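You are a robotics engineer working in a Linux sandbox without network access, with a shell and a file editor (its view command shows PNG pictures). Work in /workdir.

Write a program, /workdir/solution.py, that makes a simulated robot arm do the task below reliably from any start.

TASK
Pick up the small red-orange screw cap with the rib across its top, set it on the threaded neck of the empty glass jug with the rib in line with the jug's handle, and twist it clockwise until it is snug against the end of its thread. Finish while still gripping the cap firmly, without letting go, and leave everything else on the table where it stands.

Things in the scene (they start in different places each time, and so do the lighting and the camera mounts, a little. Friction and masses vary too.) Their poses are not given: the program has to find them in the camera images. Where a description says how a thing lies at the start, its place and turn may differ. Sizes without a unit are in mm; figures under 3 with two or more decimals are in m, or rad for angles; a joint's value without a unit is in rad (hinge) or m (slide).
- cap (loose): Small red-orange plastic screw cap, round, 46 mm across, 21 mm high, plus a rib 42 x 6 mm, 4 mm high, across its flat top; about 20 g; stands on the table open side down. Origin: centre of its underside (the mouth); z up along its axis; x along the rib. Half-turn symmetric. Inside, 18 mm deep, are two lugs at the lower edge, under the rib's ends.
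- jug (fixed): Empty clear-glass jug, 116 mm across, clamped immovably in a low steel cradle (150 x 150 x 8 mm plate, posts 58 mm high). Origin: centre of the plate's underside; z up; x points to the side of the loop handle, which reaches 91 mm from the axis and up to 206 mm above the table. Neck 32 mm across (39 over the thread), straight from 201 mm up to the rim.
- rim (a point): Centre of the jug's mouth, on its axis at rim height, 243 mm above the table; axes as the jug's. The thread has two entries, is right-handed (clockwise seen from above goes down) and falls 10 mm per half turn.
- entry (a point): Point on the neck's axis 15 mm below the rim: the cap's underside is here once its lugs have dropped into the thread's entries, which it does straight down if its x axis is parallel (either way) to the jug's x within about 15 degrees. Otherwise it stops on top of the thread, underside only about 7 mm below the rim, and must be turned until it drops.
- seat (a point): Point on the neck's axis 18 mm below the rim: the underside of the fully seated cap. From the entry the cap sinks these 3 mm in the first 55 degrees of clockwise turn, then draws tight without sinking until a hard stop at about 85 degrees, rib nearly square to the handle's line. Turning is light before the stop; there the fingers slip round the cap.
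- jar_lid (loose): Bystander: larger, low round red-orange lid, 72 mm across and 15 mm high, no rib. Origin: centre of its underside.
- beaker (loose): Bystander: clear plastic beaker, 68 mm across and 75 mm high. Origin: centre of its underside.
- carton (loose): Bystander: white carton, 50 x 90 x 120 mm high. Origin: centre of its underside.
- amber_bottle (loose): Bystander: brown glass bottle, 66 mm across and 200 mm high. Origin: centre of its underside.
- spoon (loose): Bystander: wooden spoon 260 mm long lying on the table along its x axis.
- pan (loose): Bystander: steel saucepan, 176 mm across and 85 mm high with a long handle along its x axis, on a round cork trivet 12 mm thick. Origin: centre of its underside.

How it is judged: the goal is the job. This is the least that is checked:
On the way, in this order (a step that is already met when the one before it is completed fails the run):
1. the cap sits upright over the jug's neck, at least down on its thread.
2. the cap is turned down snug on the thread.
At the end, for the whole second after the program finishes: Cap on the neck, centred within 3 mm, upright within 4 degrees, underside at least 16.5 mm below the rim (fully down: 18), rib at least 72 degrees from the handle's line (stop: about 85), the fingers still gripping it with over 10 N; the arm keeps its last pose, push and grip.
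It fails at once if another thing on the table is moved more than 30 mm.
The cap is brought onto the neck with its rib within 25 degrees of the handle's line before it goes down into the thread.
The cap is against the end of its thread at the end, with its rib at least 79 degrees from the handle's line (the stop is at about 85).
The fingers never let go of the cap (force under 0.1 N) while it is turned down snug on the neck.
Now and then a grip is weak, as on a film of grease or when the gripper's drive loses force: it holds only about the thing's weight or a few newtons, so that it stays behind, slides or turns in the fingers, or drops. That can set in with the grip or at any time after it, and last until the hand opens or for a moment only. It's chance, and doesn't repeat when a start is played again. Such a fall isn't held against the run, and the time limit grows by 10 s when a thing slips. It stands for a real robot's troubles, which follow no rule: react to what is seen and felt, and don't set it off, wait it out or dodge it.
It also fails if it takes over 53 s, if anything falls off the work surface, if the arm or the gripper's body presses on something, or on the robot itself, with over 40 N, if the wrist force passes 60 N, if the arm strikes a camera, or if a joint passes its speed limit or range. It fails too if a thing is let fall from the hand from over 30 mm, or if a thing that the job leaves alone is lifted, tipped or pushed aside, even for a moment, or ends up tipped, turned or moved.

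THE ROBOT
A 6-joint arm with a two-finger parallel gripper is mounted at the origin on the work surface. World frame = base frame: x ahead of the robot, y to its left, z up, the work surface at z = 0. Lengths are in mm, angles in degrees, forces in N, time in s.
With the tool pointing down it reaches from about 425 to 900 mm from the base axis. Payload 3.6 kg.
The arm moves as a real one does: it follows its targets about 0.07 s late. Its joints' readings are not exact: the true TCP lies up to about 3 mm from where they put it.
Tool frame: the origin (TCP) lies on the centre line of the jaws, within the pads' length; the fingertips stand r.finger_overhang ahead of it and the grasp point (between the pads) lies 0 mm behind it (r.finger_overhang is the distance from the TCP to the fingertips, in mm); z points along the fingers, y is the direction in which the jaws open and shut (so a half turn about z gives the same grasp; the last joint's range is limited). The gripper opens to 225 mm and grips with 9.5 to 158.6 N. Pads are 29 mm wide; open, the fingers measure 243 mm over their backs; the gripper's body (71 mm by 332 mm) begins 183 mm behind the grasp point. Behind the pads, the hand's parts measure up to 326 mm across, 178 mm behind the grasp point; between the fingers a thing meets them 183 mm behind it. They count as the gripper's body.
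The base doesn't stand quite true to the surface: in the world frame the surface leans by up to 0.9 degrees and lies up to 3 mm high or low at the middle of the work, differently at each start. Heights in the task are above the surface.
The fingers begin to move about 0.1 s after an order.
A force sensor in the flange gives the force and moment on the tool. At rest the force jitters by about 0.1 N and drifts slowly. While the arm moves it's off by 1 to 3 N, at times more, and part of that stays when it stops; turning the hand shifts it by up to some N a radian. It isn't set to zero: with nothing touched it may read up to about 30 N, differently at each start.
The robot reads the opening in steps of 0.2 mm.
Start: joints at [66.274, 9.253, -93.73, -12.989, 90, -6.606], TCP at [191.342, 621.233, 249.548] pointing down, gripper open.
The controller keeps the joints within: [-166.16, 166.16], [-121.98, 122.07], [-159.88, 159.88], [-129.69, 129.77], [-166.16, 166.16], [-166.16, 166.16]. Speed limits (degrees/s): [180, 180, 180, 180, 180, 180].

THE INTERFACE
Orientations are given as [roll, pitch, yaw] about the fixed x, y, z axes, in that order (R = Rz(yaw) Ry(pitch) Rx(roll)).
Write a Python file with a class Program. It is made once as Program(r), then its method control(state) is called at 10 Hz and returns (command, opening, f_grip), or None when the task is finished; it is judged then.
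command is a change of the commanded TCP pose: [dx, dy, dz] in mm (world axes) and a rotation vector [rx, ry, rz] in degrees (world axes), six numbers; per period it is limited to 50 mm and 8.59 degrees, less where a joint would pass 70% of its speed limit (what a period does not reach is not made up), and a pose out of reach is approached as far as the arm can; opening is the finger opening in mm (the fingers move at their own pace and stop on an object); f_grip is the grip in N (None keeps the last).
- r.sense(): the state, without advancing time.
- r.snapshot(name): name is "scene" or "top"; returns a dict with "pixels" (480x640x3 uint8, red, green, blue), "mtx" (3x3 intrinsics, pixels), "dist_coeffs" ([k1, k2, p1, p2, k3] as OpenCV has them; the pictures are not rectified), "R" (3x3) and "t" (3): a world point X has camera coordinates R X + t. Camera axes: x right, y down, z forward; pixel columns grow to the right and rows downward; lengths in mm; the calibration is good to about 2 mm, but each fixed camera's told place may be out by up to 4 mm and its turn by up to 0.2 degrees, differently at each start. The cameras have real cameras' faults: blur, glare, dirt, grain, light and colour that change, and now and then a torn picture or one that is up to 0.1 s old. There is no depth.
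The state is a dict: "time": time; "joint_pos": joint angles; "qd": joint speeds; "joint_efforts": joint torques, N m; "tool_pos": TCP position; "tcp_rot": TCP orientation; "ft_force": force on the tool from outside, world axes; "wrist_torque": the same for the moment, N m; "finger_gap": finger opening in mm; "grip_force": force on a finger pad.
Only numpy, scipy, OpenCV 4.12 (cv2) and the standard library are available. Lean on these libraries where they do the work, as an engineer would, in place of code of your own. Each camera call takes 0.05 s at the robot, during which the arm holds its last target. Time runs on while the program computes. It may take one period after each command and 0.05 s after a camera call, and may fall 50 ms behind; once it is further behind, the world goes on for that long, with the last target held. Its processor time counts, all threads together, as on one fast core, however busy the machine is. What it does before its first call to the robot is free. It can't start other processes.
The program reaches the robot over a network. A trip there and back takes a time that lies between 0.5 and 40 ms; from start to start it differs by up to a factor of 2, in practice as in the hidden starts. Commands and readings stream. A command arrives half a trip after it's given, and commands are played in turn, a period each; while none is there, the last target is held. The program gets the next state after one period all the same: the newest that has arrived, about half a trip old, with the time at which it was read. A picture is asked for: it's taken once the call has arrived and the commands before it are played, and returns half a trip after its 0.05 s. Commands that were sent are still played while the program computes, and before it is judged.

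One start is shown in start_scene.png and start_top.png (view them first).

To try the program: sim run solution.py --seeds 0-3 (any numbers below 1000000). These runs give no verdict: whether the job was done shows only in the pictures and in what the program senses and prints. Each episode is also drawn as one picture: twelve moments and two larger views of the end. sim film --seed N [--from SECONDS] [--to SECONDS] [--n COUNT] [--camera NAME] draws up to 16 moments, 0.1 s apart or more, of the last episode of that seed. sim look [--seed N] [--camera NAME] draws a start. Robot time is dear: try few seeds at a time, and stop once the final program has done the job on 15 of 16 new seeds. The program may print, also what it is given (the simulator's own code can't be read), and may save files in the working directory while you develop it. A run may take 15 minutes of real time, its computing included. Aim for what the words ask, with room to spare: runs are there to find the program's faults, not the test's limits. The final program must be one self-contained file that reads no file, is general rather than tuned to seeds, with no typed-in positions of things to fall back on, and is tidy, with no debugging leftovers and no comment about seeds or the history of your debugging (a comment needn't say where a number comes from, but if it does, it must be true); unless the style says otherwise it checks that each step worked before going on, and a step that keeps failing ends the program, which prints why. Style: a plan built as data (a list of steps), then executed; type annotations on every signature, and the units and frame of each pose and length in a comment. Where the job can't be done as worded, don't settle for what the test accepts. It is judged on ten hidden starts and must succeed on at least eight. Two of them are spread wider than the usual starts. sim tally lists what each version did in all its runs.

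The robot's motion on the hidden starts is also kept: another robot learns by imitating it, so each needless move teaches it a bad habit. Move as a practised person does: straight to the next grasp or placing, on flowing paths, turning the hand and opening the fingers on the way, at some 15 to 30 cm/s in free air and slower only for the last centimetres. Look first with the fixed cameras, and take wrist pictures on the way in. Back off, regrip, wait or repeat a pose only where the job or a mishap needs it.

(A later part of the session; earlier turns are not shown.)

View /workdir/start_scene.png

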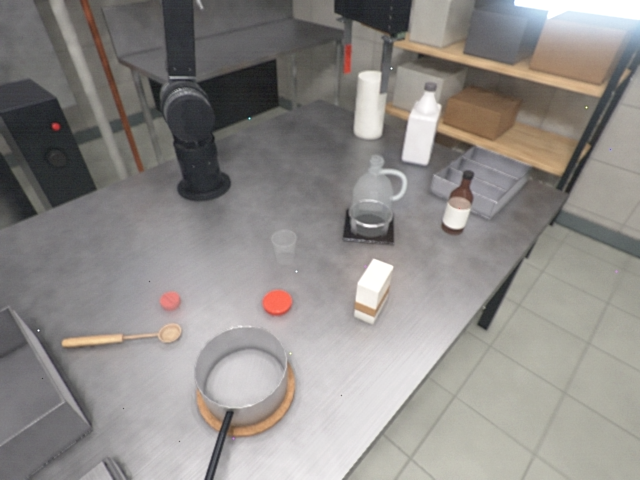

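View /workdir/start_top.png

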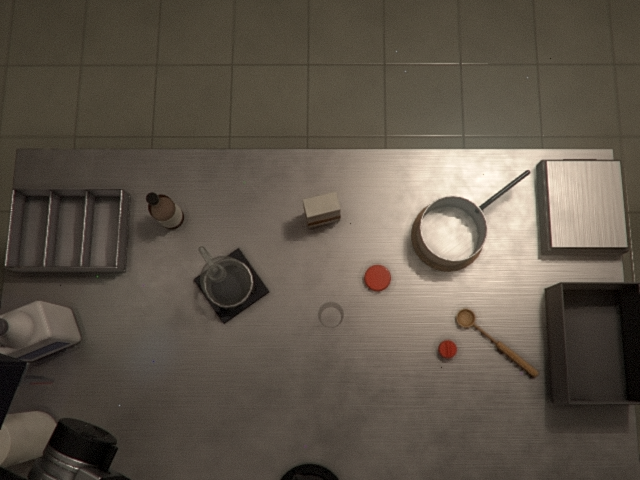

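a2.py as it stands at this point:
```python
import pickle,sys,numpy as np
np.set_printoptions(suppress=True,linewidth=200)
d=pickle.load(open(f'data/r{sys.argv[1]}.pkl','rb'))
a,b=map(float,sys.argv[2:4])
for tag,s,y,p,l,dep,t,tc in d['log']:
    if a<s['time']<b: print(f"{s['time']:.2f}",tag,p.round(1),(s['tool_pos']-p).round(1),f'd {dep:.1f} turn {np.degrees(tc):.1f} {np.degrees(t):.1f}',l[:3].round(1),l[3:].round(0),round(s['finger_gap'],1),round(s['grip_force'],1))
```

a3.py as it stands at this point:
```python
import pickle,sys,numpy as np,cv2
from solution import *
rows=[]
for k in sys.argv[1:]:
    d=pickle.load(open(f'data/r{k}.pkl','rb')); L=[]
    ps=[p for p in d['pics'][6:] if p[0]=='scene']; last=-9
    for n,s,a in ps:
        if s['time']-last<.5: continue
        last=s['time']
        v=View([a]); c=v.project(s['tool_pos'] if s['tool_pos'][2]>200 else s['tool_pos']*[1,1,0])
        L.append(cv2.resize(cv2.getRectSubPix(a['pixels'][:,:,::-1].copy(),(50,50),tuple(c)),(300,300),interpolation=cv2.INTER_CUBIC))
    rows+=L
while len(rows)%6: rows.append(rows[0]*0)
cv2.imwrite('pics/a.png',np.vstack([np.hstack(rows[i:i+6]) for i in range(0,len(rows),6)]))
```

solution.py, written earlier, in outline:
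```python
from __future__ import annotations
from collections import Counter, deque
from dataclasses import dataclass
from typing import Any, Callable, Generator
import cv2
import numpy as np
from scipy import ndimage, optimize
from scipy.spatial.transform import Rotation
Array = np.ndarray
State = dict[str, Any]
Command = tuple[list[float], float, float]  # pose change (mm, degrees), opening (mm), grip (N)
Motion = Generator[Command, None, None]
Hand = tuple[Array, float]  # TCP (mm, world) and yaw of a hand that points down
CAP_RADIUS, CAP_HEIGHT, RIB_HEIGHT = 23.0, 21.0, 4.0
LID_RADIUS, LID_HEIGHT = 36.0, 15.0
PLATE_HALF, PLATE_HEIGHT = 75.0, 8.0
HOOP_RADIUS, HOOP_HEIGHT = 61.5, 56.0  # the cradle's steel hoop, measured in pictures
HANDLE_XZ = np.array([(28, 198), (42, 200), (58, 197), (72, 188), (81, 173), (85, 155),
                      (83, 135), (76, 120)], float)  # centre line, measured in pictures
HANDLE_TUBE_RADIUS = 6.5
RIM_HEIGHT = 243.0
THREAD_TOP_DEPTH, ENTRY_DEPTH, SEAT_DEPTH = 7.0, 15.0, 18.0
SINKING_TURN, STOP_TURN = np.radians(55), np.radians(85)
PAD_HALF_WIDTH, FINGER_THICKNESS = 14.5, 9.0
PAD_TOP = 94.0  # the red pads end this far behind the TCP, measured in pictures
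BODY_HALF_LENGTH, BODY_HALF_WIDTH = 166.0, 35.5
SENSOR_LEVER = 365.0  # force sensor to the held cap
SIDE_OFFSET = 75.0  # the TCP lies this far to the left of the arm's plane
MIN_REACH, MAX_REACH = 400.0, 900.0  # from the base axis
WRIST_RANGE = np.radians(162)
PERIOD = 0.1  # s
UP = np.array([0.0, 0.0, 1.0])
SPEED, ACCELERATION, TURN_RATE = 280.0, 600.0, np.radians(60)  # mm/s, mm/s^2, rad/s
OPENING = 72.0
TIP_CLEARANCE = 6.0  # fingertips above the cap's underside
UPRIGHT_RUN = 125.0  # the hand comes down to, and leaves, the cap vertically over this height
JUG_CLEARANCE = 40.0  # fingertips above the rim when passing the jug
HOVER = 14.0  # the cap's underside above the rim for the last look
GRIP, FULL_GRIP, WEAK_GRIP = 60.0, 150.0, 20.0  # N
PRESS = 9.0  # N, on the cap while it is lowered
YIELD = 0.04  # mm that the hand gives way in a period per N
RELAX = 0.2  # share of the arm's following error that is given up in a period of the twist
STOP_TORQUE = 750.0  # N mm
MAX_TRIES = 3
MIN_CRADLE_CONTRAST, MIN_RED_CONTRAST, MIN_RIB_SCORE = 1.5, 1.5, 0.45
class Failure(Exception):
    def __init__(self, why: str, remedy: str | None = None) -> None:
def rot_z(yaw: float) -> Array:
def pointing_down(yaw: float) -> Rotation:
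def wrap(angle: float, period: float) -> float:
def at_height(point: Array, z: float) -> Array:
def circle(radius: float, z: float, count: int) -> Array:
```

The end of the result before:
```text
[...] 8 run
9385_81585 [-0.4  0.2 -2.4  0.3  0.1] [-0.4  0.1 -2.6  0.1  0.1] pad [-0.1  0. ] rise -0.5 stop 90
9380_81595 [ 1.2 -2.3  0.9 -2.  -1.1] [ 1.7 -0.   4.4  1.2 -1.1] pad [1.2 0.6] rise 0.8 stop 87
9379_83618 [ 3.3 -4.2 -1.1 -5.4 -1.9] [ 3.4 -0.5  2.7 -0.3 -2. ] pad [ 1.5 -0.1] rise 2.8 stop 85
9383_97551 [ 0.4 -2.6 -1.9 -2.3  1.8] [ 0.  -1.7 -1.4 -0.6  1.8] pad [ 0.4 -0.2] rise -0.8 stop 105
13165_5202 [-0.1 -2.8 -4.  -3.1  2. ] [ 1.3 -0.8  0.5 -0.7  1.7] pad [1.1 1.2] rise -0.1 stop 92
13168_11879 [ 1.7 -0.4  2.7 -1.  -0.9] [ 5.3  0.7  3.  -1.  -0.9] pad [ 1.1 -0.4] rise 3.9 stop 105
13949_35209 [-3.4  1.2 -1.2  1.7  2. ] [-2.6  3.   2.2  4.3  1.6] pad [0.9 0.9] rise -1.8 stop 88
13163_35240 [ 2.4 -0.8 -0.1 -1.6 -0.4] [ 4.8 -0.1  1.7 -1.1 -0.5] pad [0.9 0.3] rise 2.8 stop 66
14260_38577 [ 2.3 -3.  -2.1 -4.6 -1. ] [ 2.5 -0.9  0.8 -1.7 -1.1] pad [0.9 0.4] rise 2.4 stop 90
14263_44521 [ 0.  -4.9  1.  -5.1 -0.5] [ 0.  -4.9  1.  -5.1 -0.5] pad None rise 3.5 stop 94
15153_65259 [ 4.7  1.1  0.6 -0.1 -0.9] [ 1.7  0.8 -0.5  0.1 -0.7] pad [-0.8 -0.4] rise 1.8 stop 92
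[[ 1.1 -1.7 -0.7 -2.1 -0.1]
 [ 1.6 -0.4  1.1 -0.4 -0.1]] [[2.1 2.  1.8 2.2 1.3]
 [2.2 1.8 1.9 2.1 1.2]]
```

```bash
cd /workdir; python3 a2.py 13163_35240 13.7 16.3; echo; python3 a2.py 13168_11879 14.3 18; echo; python3 a2.py 13165_5202 12.5 14; echo;  python3 a2.py 14263_44521 15 17; python3 a3.py 13163_35240 13168_11879 13165_5202 14263_44521 13949_35209; sim film --seed 6 --from 16 --to 20.3 --n 12
```

View /workdir/pics/a.png

```text
13.72 lower [572.9 204.3 247.8] [-0.6  2.5  2.5] d 13.3 turn 0.0 0.1 [4.7 5.2 0.8] [ 1780. -1775.   -52.] 44.5 60.0
13.82 lower [573.1 204.4 247.1] [-0.6  2.4  2.4] d 14.1 turn 0.0 0.1 [4.7 4.2 0.8] [ 1329. -1663.   -19.] 44.5 60.0
13.93 lower [573.2 204.5 246.4] [-0.6  2.3  2.3] d 14.9 turn 0.0 0.1 [3.8 3.3 1.5] [ 1013. -1432.   -36.] 44.5 60.0
14.03 lower [573.2 204.5 246.4] [-0.5  2.3  1.7] d 15.5 turn 0.0 0.1 [-1.3 -0.2  9.7] [-145.  451.  -42.] 44.5 60.0
14.12 twist [573.2 205.  246.8] [-0.1  1.9  1.3] d 15.5 turn 2.0 0.1 [-1.9 -0.3 11.2] [-230.  502.  -64.] 44.5 60.0
14.22 twist [573.2 205.5 247.1] [-0.   1.4  1. ] d 15.5 turn 6.0 0.1 [-1.5 -0.2 11. ] [-213.  418.  -33.] 44.5 60.0
14.32 twist [573.2 206.  247.2] [-0.   0.9  0.8] d 15.5 turn 11.0 1.9 [-0.2  0.   5.7] [-80.  13.  12.] 44.5 60.0
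14.43 twist [573.2 206.4 247.2] [-0.1  0.5  0.6] d 15.8 turn 16.0 5.8 [0.3 0.2 7.4] [-78.  19.  77.] 44.5 60.0
14.53 twist [573.2 206.7 247.1] [-0.1  0.2  0.4] d 16.1 turn 21.0 10.7 [-0.5  0.5  6.8] [-114.   39.  142.] 44.5 60.0
14.62 twist [573.2 206.9 246.9] [-0.1  0.   0.4] d 16.3 turn 26.0 15.8 [-1.7 -0.6  5.5] [-617.  674.  234.] 44.5 60.0
14.72 twist [572.8 206.7 246.6] [0.2 0.  0.4] d 16.6 turn 31.0 20.8 [-10.3  -3.5   6.4] [-1959.  3735.   364.] 44.5 60.0
14.82 twist [572.3 206.5 246.4] [0.6 0.1 0.3] d 16.9 turn 35.4 25.8 [-13.6  -4.5   7.3] [-2158.  4837.   434.] 44.5 60.0
14.93 twist [571.8 206.2 246.4] [ 0.8  0.3 -0. ] d 17.2 turn 39.5 30.7 [-10.4  -5.3  13. ] [-2171.  3803.   461.] 44.5 60.0
15.03 twist [571.4 206.  246.6] [ 0.9  0.5 -0.6] d 17.6 turn 42.6 35.2 [-7.9 -3.4 19.3] [-1967.  2993.   490.] 44.5 60.0
15.12 twist [571.  205.7 247.2] [ 1.2  0.7 -1.5] d 17.8 turn 44.1 39.1 [-12.1  -6.1  24.5] [-2560.  4321.   557.] 44.5 60.0
15.22 twist [570.6 205.5 247.8] [ 1.5  0.9 -2.3] d 18.0 turn 45.6 42.1 [-13.4  -5.9  25.7] [-2597.  4709.   557.] 44.5 60.0
15.32 twist [570.2 205.3 248.2] [ 1.8  1.1 -2.8] d 18.1 turn 47.1 43.8 [-13.5  -5.2  24.1] [-2427.  5010.   579.] 44.5 60.0
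15.43 twist [570.1 205.3 248.1] [ 1.7  1.1 -2.6] d 18.1 turn 50.6 45.3 [-6.4 -3.  14.5] [-1692.  2514.   598.] 44.5 60.0
15.53 twist [570.2 205.4 247.5] [ 1.3  1.  -2.1] d 18.1 turn 55.6 47.1 [-3.2 -0.3 10.2] [-905. 1131.  636.] 44.5 60.0
15.62 twist [570.5 205.5 247.2] [ 0.9  0.8 -1.9] d 18.3 turn 60.6 50.6 [-1.8  0.2 11.7] [-540.  624.  621.] 44.5 60.0
15.72 twist [570.6 205.6 247. ] [ 0.6  0.6 -2. ] d 18.5 turn 65.0 55.4 [-3.3 -0.  15.9] [-758. 1520.  703.] 44.5 60.0
15.82 twist [570.1 205.6 247.4] [ 1.   0.6 -2.5] d 18.6 turn 65.0 60.2 [-15.8  -4.3  27.6] [-2142.  6150.   808.] 44.5 60.0
15.93 twist [569.5 205.5 248.1] [ 1.6  0.7 -3.1] d 18.6 turn 65.0 64.1 [-22.7  -5.1  32.7] [-2473.  8684.   802.] 44.5 60.0
16.02 unscrew [569.2 205.6 248.2] [ 1.7  0.6 -3.1] d 18.5 turn 61.0 64.7 [-8.8  0.  17.1] [-566. 3583.  720.] 44.5 60.0
16.12 unscrew [569.2 205.7 247.9] [ 1.5  0.5 -2.8] d 18.5 turn 57.0 64.6 [-0.8  1.9  8.7] [-10. 680. 631.] 44.5 60.0
16.23 unscrew [569.4 205.8 247.4] [ 1.1  0.3 -2.3] d 18.5 turn 53.0 61.2 [1.3 2.  8.5] [  64. -116.  664.] 44.5 60.0

14.38 lower [609.5 273.6 248.1] [-2.  -2.2 -2.1] d 15.0 turn -13.9 -14.0 [ 7.6 -0.5  6.5] [ -384. -2459.    52.] 45.2 60.0
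14.48 twist [609.4 273.2 247.6] [-1.8 -1.7 -1.8] d 15.1 turn 2.0 -0.1 [ 6.6 -1.   8. ] [ -567. -1895.    48.] 45.2 60.0
14.58 twist [609.4 272.8 247. ] [-1.6 -1.4 -1.3] d 15.2 turn 6.0 0.1 [ 7.3 -0.8  8.5] [ -432. -2208.    94.] 45.2 60.0
14.68 twist [609.3 272.5 246.3] [-1.6 -1.1 -0.6] d 15.3 turn 11.0 1.9 [ 6.9 -0.9  5.6] [ -396. -2125.    96.] 45.2 60.0
14.78 twist [609.1 272.2 245.6] [-1.3 -0.8  0.1] d 15.2 turn 16.0 5.6 [ 2.5 -3.2  0.6] [-895. -783.   40.] 45.2 60.0
14.88 twist [609.  272.  245.1] [-0.7 -0.5  0.9] d 14.9 turn 21.0 10.4 [ 1.7 -2.9 -0.6] [-1142.  -288.    30.] 45.2 60.0
14.98 twist [609.  271.8 244.7] [-0.3 -0.3  1.3] d 14.9 turn 26.0 15.4 [-1.2 -3.2  0.5] [-1212.   323.    19.] 45.2 60.0
15.08 twist [609.  271.7 244.4] [-0.4 -0.2  1. ] d 15.5 turn 31.0 20.3 [-0.4 -4.2 -0.2] [-1393.    43.    -6.] 45.2 60.0
15.18 twist [609.  271.6 244.1] [-0.5 -0.1  1. ] d 15.9 turn 36.0 25.3 [-0.3 -4.2 -0.3] [-1331.   -55.   -23.] 45.2 60.0
15.28 twist [609.1 271.5 243.8] [-0.6 -0.1  1. ] d 16.2 turn 41.0 30.3 [-0.1 -3.2  0.4] [-927.  -97.  -43.] 45.2 60.0
15.38 twist [609.1 271.5 243.5] [-0.6 -0.   1. ] d 16.5 turn 46.0 35.3 [-0.5 -2.7  0.6] [-1094.    22.   -42.] 45.2 60.0
15.48 twist [609.1 271.4 243.2] [-0.7  0.   1. ] d 16.8 turn 51.0 40.3 [-1.1 -4.8  0.2] [-1479.   -29.   -81.] 45.2 60.0
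15.58 twist [609.2 271.3 242.9] [-0.7  0.1  1. ] d 17.0 turn 56.0 45.3 [-1.3 -4.4  0.6] [-1527.   -69.   -98.] 45.2 60.0
15.68 twist [609.2 271.2 243. ] [-0.7  0.2  0.7] d 17.2 turn 61.0 50.3 [-1.7 -4.3  0.9] [-1328.    57.  -127.] 45.2 60.0
15.78 twist [609.2 271.1 243. ] [-0.8  0.3  0.5] d 17.4 turn 66.0 55.3 [-1.8 -5.6  0.7] [-1761.   -22.  -115.] 45.2 60.0
15.88 twist [609.3 271.  243.1] [-0.8  0.4  0.3] d 17.5 turn 71.0 60.3 [-1.3 -4.9  0.6] [-1493.     3.  -133.] 45.2 60.0
15.98 twist [609.3 270.9 243.2] [-0.8  0.5  0.3] d 17.5 turn 76.0 65.3 [-2.3 -3.4 -0.5] [-1124.     2.  -150.] 45.2 60.0
16.08 twist [609.2 270.9 243.2] [-0.7  0.5  0.3] d 17.5 turn 78.5 70.3 [-2.7 -3.3 -0.1] [-1186.   102.  -153.] 45.2 60.0
16.18 twist [609.1 270.8 243.2] [-0.6  0.5  0.2] d 17.5 turn 81.0 75.0 [-3.6 -3.8  0. ] [-1641.   252.  -192.] 45.2 60.0
16.28 twist [609.  270.7 243.2] [-0.5  0.5  0.2] d 17.5 turn 83.5 77.9 [-2.1 -3.8 -1.4] [-1469.    34.  -165.] 45.2 60.0
16.38 twist [608.9 270.7 243.1] [-0.7  0.5 -0. ] d 17.8 turn 86.0 80.5 [-2.1 -1.4  0.2] [-712. -178. -184.] 45.2 60.0
16.48 twist [608.8 270.8 243.1] [-0.7  0.4 -0.2] d 18.1 turn 88.5 83.0 [-2.1 -0.4  1.2] [-439. -220. -183.] 45.2 60.0
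16.58 twist [608.7 270.9 242.9] [-0.6  0.4 -0.2] d 18.2 turn 91.0 85.5 [-1.5 -0.9 -0.3] [-328. -179. -187.] 45.2 60.0
16.68 twist [608.6 270.9 242.8] [-0.5  0.3 -0.1] d 18.2 turn 93.5 88.0 [-1.5 -0.7  0.8] [-314. -234. -192.] 45.2 60.0
16.78 twist [608.5 270.9 242.7] [-0.5  0.3 -0.2] d 18.4 turn 96.0 90.5 [-1.6 -1.4  0.5] [-629. -417. -189.] 45.2 60.0
16.88 twist [608.5 270.9 242.6] [-0.5  0.3 -0.2] d 18.6 turn 98.5 93.0 [-2.  -1.   0.2] [-779. -464. -197.] 45.2 60.0
16.98 twist [608.5 270.9 242.4] [-0.5  0.3 -0.2] d 18.7 turn 101.0 95.5 [-2.1 -1.2  0.9] [-764. -417. -223.] 45.2 60.0
17.08 twist [608.6 270.8 242.3] [-0.5  0.4 -0.1] d 18.8 turn 103.5 98.0 [ 0.4 -2.   0.4] [-1320. -1113.  -126.] 45.2 60.0
17.18 twist [608.7 270.5 242.2] [-0.4  0.3 -0. ] d 18.8 turn 106.0 100.4 [ 0.6 -3.1  0.4] [-1645. -1339.   603.] 44.5 150.0
17.28 twist [608.8 270.4 242.1] [-0.4  0.4 -0. ] d 18.8 turn 106.0 102.7 [ 0.  -2.8  1.7] [-1627. -1032.  2002.] 44.5 150.0
17.38 twist [608.8 270.2 242.1] [-0.5  0.5 -0. ] d 18.9 turn 106.0 104.8 [ 0.6 -2.8  1.4] [-1568. -1054.  2766.] 44.5 150.0
17.48 end [608.8 270.2 242.1] [-0.5  0.5 -0. ] d 18.9 turn 106.0 105.3 [ 0.6 -3.3  1.2] [-1699. -1039.  2029.] 44.5 150.0

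12.53 twist [557.  219.8 249.3] [ 2.2  0.5 -2.5] d 16.0 turn 67.9 58.9 [-4.5 -2.5  9. ] [-644. 2191.  -82.] 44.5 60.0
12.62 twist [557. 220. 249.] [ 2.1  0.4 -2.1] d 16.0 turn 72.9 62.2 [-3.7 -1.1 10.4] [-508. 2187. -100.] 44.5 60.0
12.72 twist [556.9 220.1 248.8] [ 2.   0.2 -2. ] d 16.1 turn 77.3 67.0 [-5.7 -1.8 14.5] [-362. 2638. -130.] 44.5 60.0
12.82 twist [556.8 220.2 248.9] [ 1.9  0.1 -2. ] d 16.1 turn 79.1 71.9 [-7.3 -2.  18. ] [-383. 3314. -135.] 44.5 60.0
12.93 twist [556.7 220.3 249. ] [ 1.9  0.2 -2.2] d 16.1 turn 80.3 76.2 [-10.6  -2.8  20.7] [-463. 4386. -151.] 44.5 60.0
13.03 twist [556.5 220.4 249.3] [ 2.   0.1 -2.4] d 16.1 turn 81.6 78.4 [-11.   -2.5  20.2] [-426. 4664. -138.] 44.5 60.0
13.12 twist [556.3 220.5 249.3] [ 2.1  0.1 -2.5] d 16.1 turn 83.2 79.7 [-9.8 -2.2 17.3] [-187. 4231. -171.] 44.5 60.0
13.22 twist [556.2 220.6 249.3] [ 2.1 -0.  -2.4] d 16.0 turn 85.3 81.1 [-8.5 -1.8 14. ] [  20. 3709. -167.] 44.5 60.0
13.32 twist [556.1 220.7 249.1] [ 2.1 -0.2 -2.3] d 16.0 turn 87.5 82.7 [-7.4 -1.3 13.3] [ 243. 3463. -169.] 44.5 60.0
13.43 twist [556.1 220.8 249. ] [ 2.  -0.2 -2.1] d 16.0 turn 89.6 84.7 [-7.  -1.2 14.8] [ 233. 3235. -165.] 44.5 60.0
13.53 twist [556. 221. 249.] [ 2.  -0.  -2.2] d 16.1 turn 91.2 86.9 [-9.9 -0.2 17.4] [ 663. 4169.   -2.] 44.5 60.0
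13.62 twist [555.9 221.2 249.1] [ 2.  -0.  -2.3] d 16.1 turn 92.7 88.9 [-10.6   0.2  18.8] [ 684. 4519.  684.] 44.5 60.0
13.72 twist [555.8 221.3 249.1] [ 2.  -0.2 -2.3] d 16.1 turn 92.7 90.5 [-9.4 -0.1 16.4] [ 753. 3879. 1381.] 44.5 60.0
13.82 twist [555.9 221.2 248.6] [ 1.7 -0.3 -2.1] d 16.3 turn 92.7 91.9 [-4.9 -2.9  3.6] [-1009.  2179.   -84.] 44.5 60.4
13.93 end [555.9 221.2 248.6] [ 1.1 -0.4 -2.9] d 17.2 turn 92.7 92.4 [ 2.8 -4.3 -3.3] [-527. -552.  -93.] 44.5 59.9

15.07 twist [603.8  89.7 242.8] [-0.  -0.2  1.2] d 16.9 turn 59.6 48.8 [1.6 4.9 1.1] [ 779. -573.  -11.] 44.9 60.0
15.17 twist [603.8  89.7 242.9] [-0.  -0.2  0.9] d 17.1 turn 64.6 53.8 [1.3 4.2 0.9] [ 498. -328.  -67.] 44.9 60.0
15.27 twist [603.8  89.7 243. ] [ 0.1 -0.2  0.7] d 17.2 turn 69.6 58.9 [1.8 5.1 0.2] [ 516. -599. -120.] 44.9 60.0
15.37 twist [603.8  89.7 243.2] [ 0.1 -0.2  0.5] d 17.1 turn 74.6 63.9 [2.3 5.1 1.1] [ 647. -727. -195.] 44.9 60.0
15.47 twist [603.9  89.8 243.3] [ 0.  -0.3  0.5] d 17.2 turn 79.6 68.9 [ 2.2  6.5 -2. ] [ 973. -702. -222.] 44.9 60.0
15.57 twist [604.1  89.9 242.7] [-0.3 -0.4  0.9] d 17.3 turn 81.6 73.8 [  8.3   9.1 -15.4] [ 1805. -2581.  -216.] 44.9 59.9
15.67 twist [604.5  90.  242.3] [-0.6 -0.5  1.1] d 17.5 turn 84.0 78.6 [ 11.2   8.8 -10.4] [ 1699. -3805.  -363.] 44.9 60.0
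15.77 twist [604.6  90.1 242. ] [-0.6 -0.6  1.1] d 17.8 turn 86.5 81.1 [ 4.4  6.2 -4.3] [  969. -1036.  -388.] 44.9 60.0
15.87 twist [604.6  90.  242. ] [-0.4 -0.6  0.9] d 18.0 turn 89.0 83.5 [ 0.8  4.2 -1.3] [ -17.  259. -483.] 44.9 60.0
15.97 twist [604.5  89.9 242.1] [-0.2 -0.4  0.6] d 18.2 turn 91.5 86.0 [-0.5  3.3  0.7] [-329.  648. -427.] 44.9 60.0
16.07 twist [604.3  89.7 242.2] [ 0.  -0.3  0.5] d 18.2 turn 94.0 88.3 [-2.7  2.5  4.2] [-540. 1462.  588.] 44.9 60.0
16.17 twist [604.1  89.6 242.3] [ 0.2 -0.1  0.3] d 18.3 turn 94.0 90.6 [-4.4  3.3  5.5] [-279. 2035. 1606.] 44.9 60.0
16.27 twist [604.   89.4 242.4] [ 0.2 -0.1  0. ] d 18.5 turn 94.0 93.2 [-0.3  2.1  1.9] [-776.  574. -710.] 44.5 60.0
16.37 end [604.   89.4 242.4] [ 0.2 -0.2 -0. ] d 18.5 turn 94.0 93.7 [0.2 2.7 3.2] [-638.  616. -670.] 44.5 60.0
picture: /workdir/pics/part_0_6.png
```

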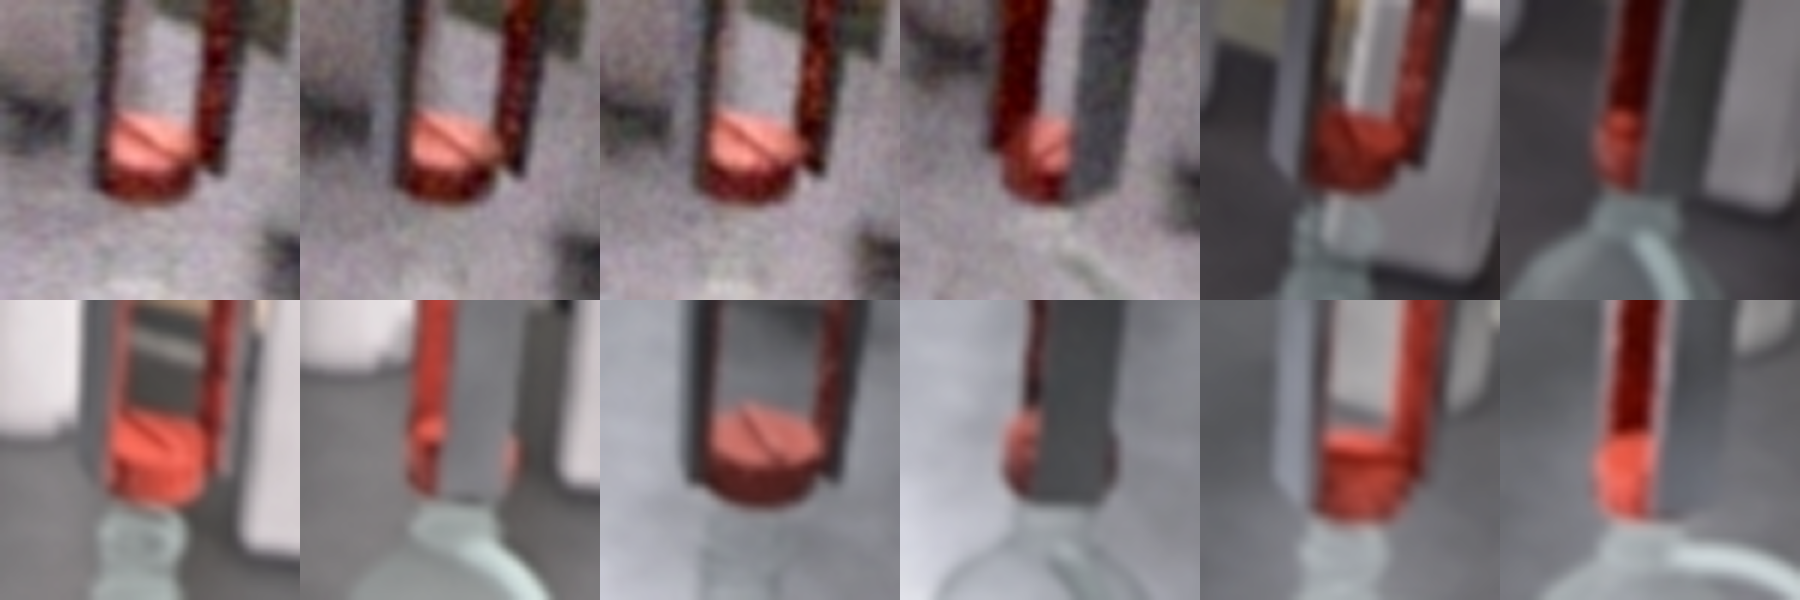

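View /workdir/pics/part_0_6.png

```bash
cd /workdir; cat > t3.py <<'E'
import pickle,sys,numpy as np,glob,os
from solution import *
np.set_printoptions(suppress=True,linewidth=200,precision=1)
class R:
    finger_overhang=11.
    def __init__(s,d): s.d=d; s.i=0; s.st=d['pics'][0][1]
    def sense(s): return s.st
    def snapshot(s,n):
        m,s.st,a=s.d['pics'][s.i]; s.i+=1; assert m==n; return a
def runs():
  for f in sorted(glob.glob('data/r*.pkl'),key=os.path.getmtime):
    d=pickle.load(open(f,'rb')); r=R(d); j=Job(r); list(j.look()); log=d['log']; tags=[l[0] for l in log]
    if 'twist' not in tags or 'regrip' in tags or 'stand_aside' in tags or tags.count('rise')>14 or d.get('hook'): continue
    if 'rise' in tags: list(j.glance())
    i=max(i for i in range(1,len(log)) if tags[i]=='carry' and tags[i-1]=='take'); st=log[i][1]
    j.grasp=(st['tool_pos'],np.radians(st['tcp_rot'][2])); j.hold=j.surveyed_hold()
    i=tags.index('twist'); k=i
    while k<len(log) and tags[k]=='twist':k+=1
    tw=log[i:k]
    P=np.array([l[1]['tool_pos']+np.array([-l[4][4],l[4][3],0])/365/12 for l in tw]); Y=np.radians([l[1]['tcp_rot'][2] for l in tw])
    # circle fit: tcp + h*xhat = axis
    A=np.zeros((2*len(P),3)); A[0::2,0]=1; A[1::2,1]=1; A[0::2,2]=-np.cos(Y); A[1::2,2]=-np.sin(Y)
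    ax=np.linalg.lstsq(A,P[:,:2].ravel(),rcond=None)[0]
    v=j.view('scene',1); j.arm.yaw=np.radians(j.arm.state['tcp_rot'][2])
    j.truth=dict(axis=ax[:2],h=ax[2],entry=P[:3].mean(0),yaw=Y[0])
    yield f[6:-4],j,v
if __name__=='__main__':
  T=[];S=[]
  for n,j,v in runs():
    sv=j.survey; t=j.truth
    x0=np.concatenate(list(sv.values.values())); cuts=np.cumsum([len(s) for s in sv.spreads.values()])[:-1]; sp=np.concatenate(list(sv.spreads.values()))
    def st(x): sv.values=dict(zip(sv.spreads,np.split(x,cuts)))
    def res(x): st(x); return np.concatenate([x/sp]+[f() for f in sv.facts.values()])
    def out(x): st(x); return np.r_[sv.on_table('jug',243)-sv.values['arm'],j.surveyed_hold()[0]]
    fit=optimize.least_squares(res,x0,method='lm'); C=np.linalg.inv(fit.jac.T@fit.jac)
    G=np.array([(out(fit.x+1e-3*e)-out(fit.x))/1e-3 for e in np.eye(len(x0))]).T
    print(n,'conv',np.abs(out(fit.x)-out(x0)).max().round(2),'chi2',round(2*fit.cost,1),'sig',np.sqrt(np.diag(G@C@G.T)),'axis err',t['axis']-j.rim[:2],'hold',round(j.hold[0],1),round(t['h'],1),'entry',j.cap_at(t['entry'],t['yaw'])-j.rim+15*UP, 'table',sv.values['table'])
    st(x0)
    for cam,L in(('top',T),('scene',S)):
        vw=sv.views[cam]; c=sv.apparent(cam,sv.on_table('jug',235)); w=(c-vw.eye); w/=np.linalg.norm(w); u=np.cross(w,UP); u/=np.linalg.norm(u); up=np.cross(u,w)
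        X,Y=np.meshgrid(np.arange(-45,45,.3),np.arange(35,-55,-.3))
        im=cv2.remap(vw.rgb[:,:,::-1].copy(),vw.project(c+X[...,None]*u+Y[...,None]*up).astype(np.float32),None,cv2.INTER_CUBIC)
        im=cv2.normalize(im,None,0,255,cv2.NORM_MINMAX).astype(np.uint8)
        e=np.append(t['axis']-j.rim[:2],0)
        cv2.circle(im,(150,117),2,(0,0,255),-1); cv2.circle(im,(int(150+e@u/.3),int(117-e@up/.3)),2,(0,255,0),-1); L.append(im)
  L=T+[T[0]*0]*(-len(T)%6)+S+[T[0]*0]*(-len(T)%6)
  cv2.imwrite('pics/a.png',np.vstack([np.hstack(L[i:i+6]) for i in range(0,len(L),6)]))
E
python3 t3.py
```

View /workdir/pics/a.png

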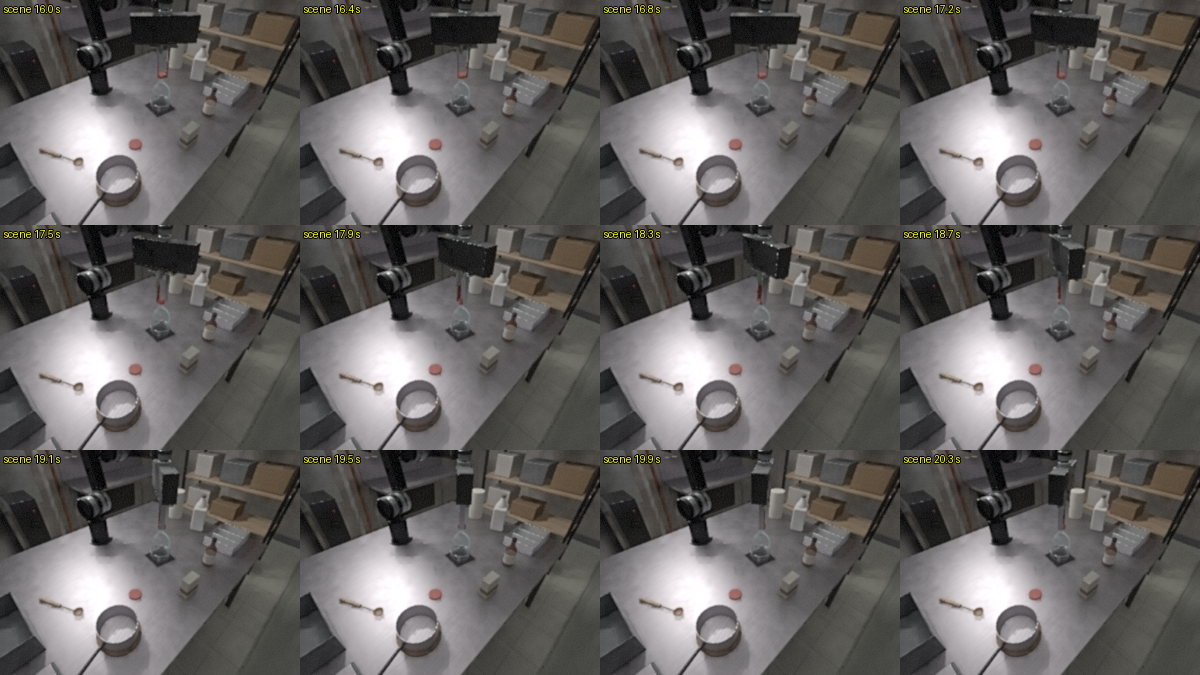

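```text
9385_81585 conv 0.0 chi2 9.2 sig [3.  3.  2.3 2.8] axis err [-1.6  1.4] hold -0.2 -1.7 entry [-0.4  0.3 -0.1] table [-0.5 11.3  2.7]
9380_81595 conv 0.0 chi2 10.5 sig [2.9 3.1 2.2 3. ] axis err [ 1.  -2.1] hold -0.1 -0.3 entry [ 1.3 -2.3 -1.4] table [1.1 8.4 3.6]
9379_83618 conv 0.0 chi2 3.7 sig [3.1 3.1 2.4 2.8] axis err [ 0.1 -2.4] hold 0.3 -3.2 entry [ 3.3 -4.2 -2. ] table [-0.8 -3.6  0.7]
9383_97551 conv 0.0 chi2 2.8 sig [3.1 2.8 2.2 2.8] axis err [-0.8 -1.9] hold -0.3 -1.3 entry [ 0.5 -2.6  2.6] table [0.5 2.4 4.7]
13165_5202 conv 0.0 chi2 4.8 sig [3.  3.  2.3 2.9] axis err [-2.1 -1. ] hold 0.2 3.1 entry [-0.1 -2.7  2.3] table [0.7 5.5 4.6]
13168_11879 conv 0.0 chi2 5.1 sig [3.1 3.1 2.3 2.8] axis err [ 2.3 -0.8] hold 0.4 0.1 entry [ 1.7 -0.4 -0.3] table [ 0.9 -5.9 -2.1]
13949_35209 conv 0.0 chi2 3.6 sig [3.3 2.9 2.2 2.8] axis err [-2.2  0.2] hold 0.2 1.8 entry [-3.5  1.2  1.3] table [-0.9 -0.2 -5.4]
13163_35240 conv 0.0 chi2 4.4 sig [3.2 3.1 2.3 2.8] axis err [-0.   1.2] hold 0.4 3.4 entry [ 2.3 -0.8 -0.3] table [ 0.1  4.3 10.8]
14260_38577 conv 0.0 chi2 4.2 sig [3.3 3.  2.3 2.8] axis err [-0.3 -1.3] hold -0.1 -3.6 entry [ 2.3 -2.9 -1.1] table [ 0.7 -2.  -1.8]
14263_44521 conv 0.0 chi2 1.9 sig [2.9 3.  2.2 2.8] axis err [ 0.7 -5.5] hold 0.4 -0.3 entry [-0.  -4.8 -0.5] table [ 0.1 -3.1  0.7]
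15153_65259 conv 0.0 chi2 3.9 sig [3.2 3.1 2.4 2.8] axis err [2.2 2.7] hold 0.4 3.7 entry [ 4.7  1.1 -0.8] table [-1.   3.8 -4.3]
```

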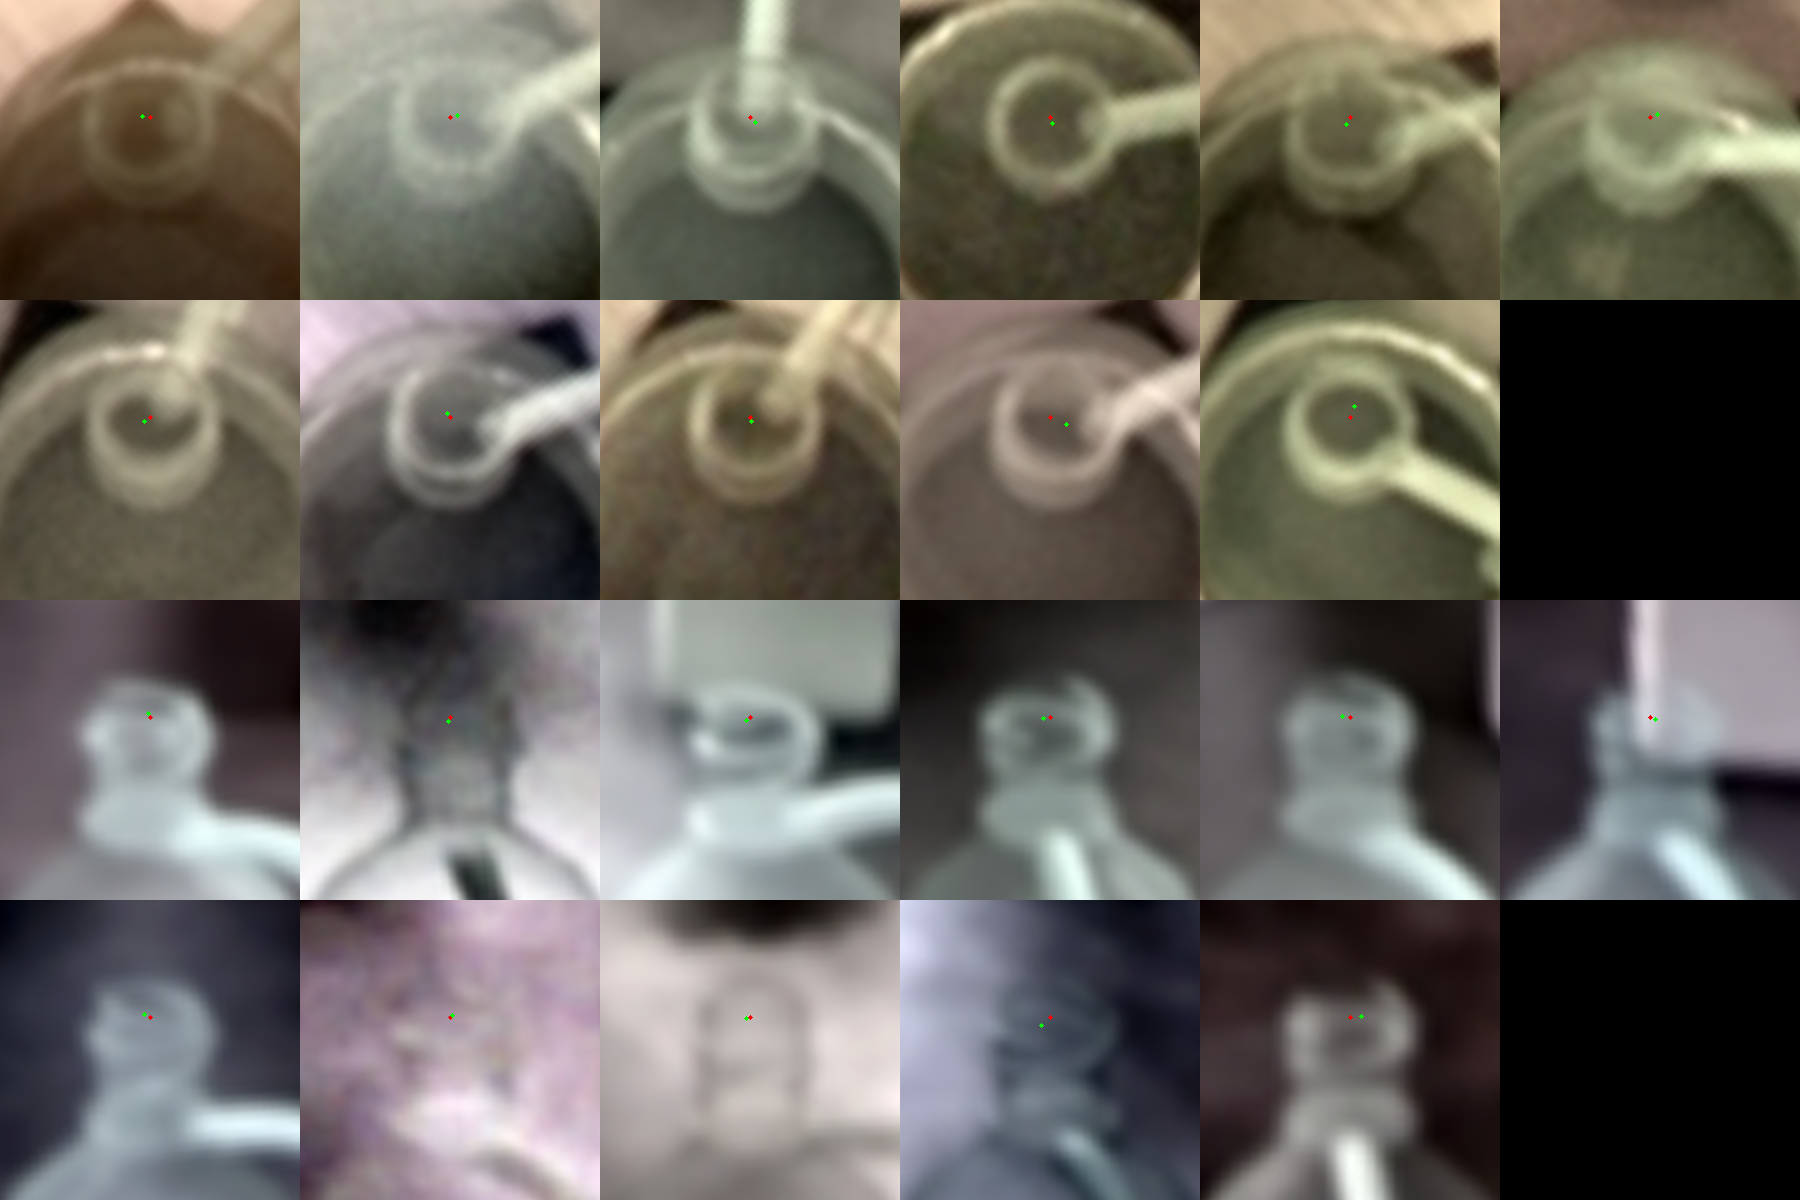

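```bash
cd /workdir; cat > t4.py <<'E'
from t3 import *
items=[]
for n,j,v in runs():
    d=pickle.load(open(f'data/r{n}.pkl','rb'))
    items.append((v,j.in_scene(j.arm.tcp),j.arm.yaw,j.arm.state['finger_gap']))
    s=d['pics'][-1][1]; items.append((View([p[2] for p in d['pics'][-3:]]),j.in_scene(s['tool_pos']),np.radians(s['tcp_rot'][2]),s['finger_gap']))
def lat(v,tcp,yaw,g,t,w):
    A=rot_z(yaw); u=np.cross(UP,tcp-v.eye); u/=np.linalg.norm(u)
    cs=[np.array([(x,s*y,0) for x in(-w,w) for y in(g,g+t)])@A.T for s in(1,-1)]
    ed=[c[f(c@u)] for c in cs for f in(np.argmin,np.argmax)]
    e=sorted(ed,key=lambda c:c@u); a,b=sorted(cs,key=lambda c:(c@u).mean())
    if (b@u).min()-(a@u).max()<3: return None
    P=(tcp+np.array(e)[:,None]+np.linspace(30,85,10)[:,None]*UP).reshape(-1,3)
    px,nm=v.outline(P,np.tile(UP,(40,1)))
    sh=np.arange(-4,4,.05)[:,None,None]*np.array([1,0])
    st=np.linalg.norm(sample(v.rgb,px+sh+.8*nm)-sample(v.rgb,px+sh-.8*nm),axis=-1)
    sc=np.sqrt(st+4).reshape(-1,4,10).mean(-1)
    k=sc.mean(1).argmax(); lo=max(k-25,0)
    return sc.mean(1)[k],sh[k,0,0],(sc[lo:k+25].argmax(0)+lo-k)*.05,np.degrees(wrap(yaw-np.arctan2(*(v.eye-tcp)[1::-1]),np.pi))
for g in(22.5,23,23.5,24,24.5):
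  print(g,[[round(np.mean([r[0] for r in(lat(v,c,y,g,t,w) for v,c,y,_ in items[::2]) if r]),2).item() for t in(8,9,10,11,12)] for w in(13.5,14.5,15.5)])
np.set_printoptions(precision=2)
for v,c,y,gp in items[::2]: print(lat(v,c,y,23,10,14.5)[1:],gp)
E
python3 t4.py
```

```text
22.5 [[7.210000038146973, 7.420000076293945, 7.570000171661377, 7.610000133514404, 7.53000020980835], [7.190000057220459, 7.369999885559082, 7.46999979019165, 7.460000038146973, 7.309999942779541], [7.119999885559082, 7.269999980926514, 7.320000171661377, 7.25, 7.039999961853027]]
23 [[7.400000095367432, 7.590000152587891, 7.690000057220459, 7.679999828338623, 7.519999980926514], [7.400000095367432, 7.559999942779541, 7.610000133514404, 7.53000020980835, 7.309999942779541], [7.360000133514404, 7.460000038146973, 7.460000038146973, 7.309999942779541, 7.039999961853027]]
23.5 [[7.550000190734863, 7.710000038146973, 7.75, 7.659999847412109, 7.429999828338623], [7.579999923706055, 7.679999828338623, 7.670000076293945, 7.519999980926514, 7.230000019073486], [7.550000190734863, 7.599999904632568, 7.53000020980835, 7.309999942779541, 6.980000019073486]]
24 [[7.650000095367432, 7.739999771118164, 7.71999979019165, 7.559999942779541, 7.269999980926514], [7.699999809265137, 7.730000019073486, 7.650000095367432, 7.429999828338623, 7.090000152587891], [7.659999847412109, 7.659999847412109, 7.510000228881836, 7.230000019073486, 6.860000133514404]]
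24.5 [[7.679999828338623, 7.699999809265137, 7.610000133514404, 7.369999885559082, 7.03000020980835], [7.730000019073486, 7.710000038146973, 7.550000190734863, 7.260000228881836, 6.889999866485596], [7.710000038146973, 7.639999866485596, 7.420000076293945, 7.090000152587891, 6.699999809265137]]
(np.float64(-0.6000000000000121), array([ 0.45,  0.85, -0.75,  0.3 ]), np.float64(30.3624701488987)) 44.932
(np.float64(0.5499999999999838), array([ 0.  ,  0.55, -0.45,  0.2 ]), np.float64(26.590689811111467)) 44.454
(np.float64(0.8999999999999826), array([-0.15,  0.7 , -0.45, -0.15]), np.float64(34.517202915585486)) 45.171
(np.float64(-1.4210854715202004e-14), array([-1.25,  0.7 , -0.7 , -0.05]), np.float64(31.271003300511413)) 44.454
(np.float64(1.1999999999999815), array([ 0.55, -0.15,  0.15, -0.4 ]), np.float64(20.068908780538226)) 44.454
(np.float64(0.4499999999999842), array([-0.25,  0.6 , -0.4 , -0.35]), np.float64(27.036683323450795)) 45.171
(np.float64(0.5999999999999837), array([-0.1 ,  0.55, -0.4 , -0.2 ]), np.float64(29.39181239435091)) 44.454
(np.float64(0.499999999999984), array([-0.25,  0.35, -0.25, -0.05]), np.float64(21.35603543710573)) 44.454
(np.float64(0.6499999999999835), array([-0.25,  0.2 , -0.5 ,  0.05]), np.float64(27.13021217963431)) 44.454
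(np.float64(1.2499999999999813), array([-0.05,  0.2 , -0.25,  1.2 ]), np.float64(12.885974674174564)) 44.932
(np.float64(-1.1500000000000101), array([-1.25,  0.25, -0.1 , -0.15]), np.float64(18.760667584246338)) 44.693000000000005
```

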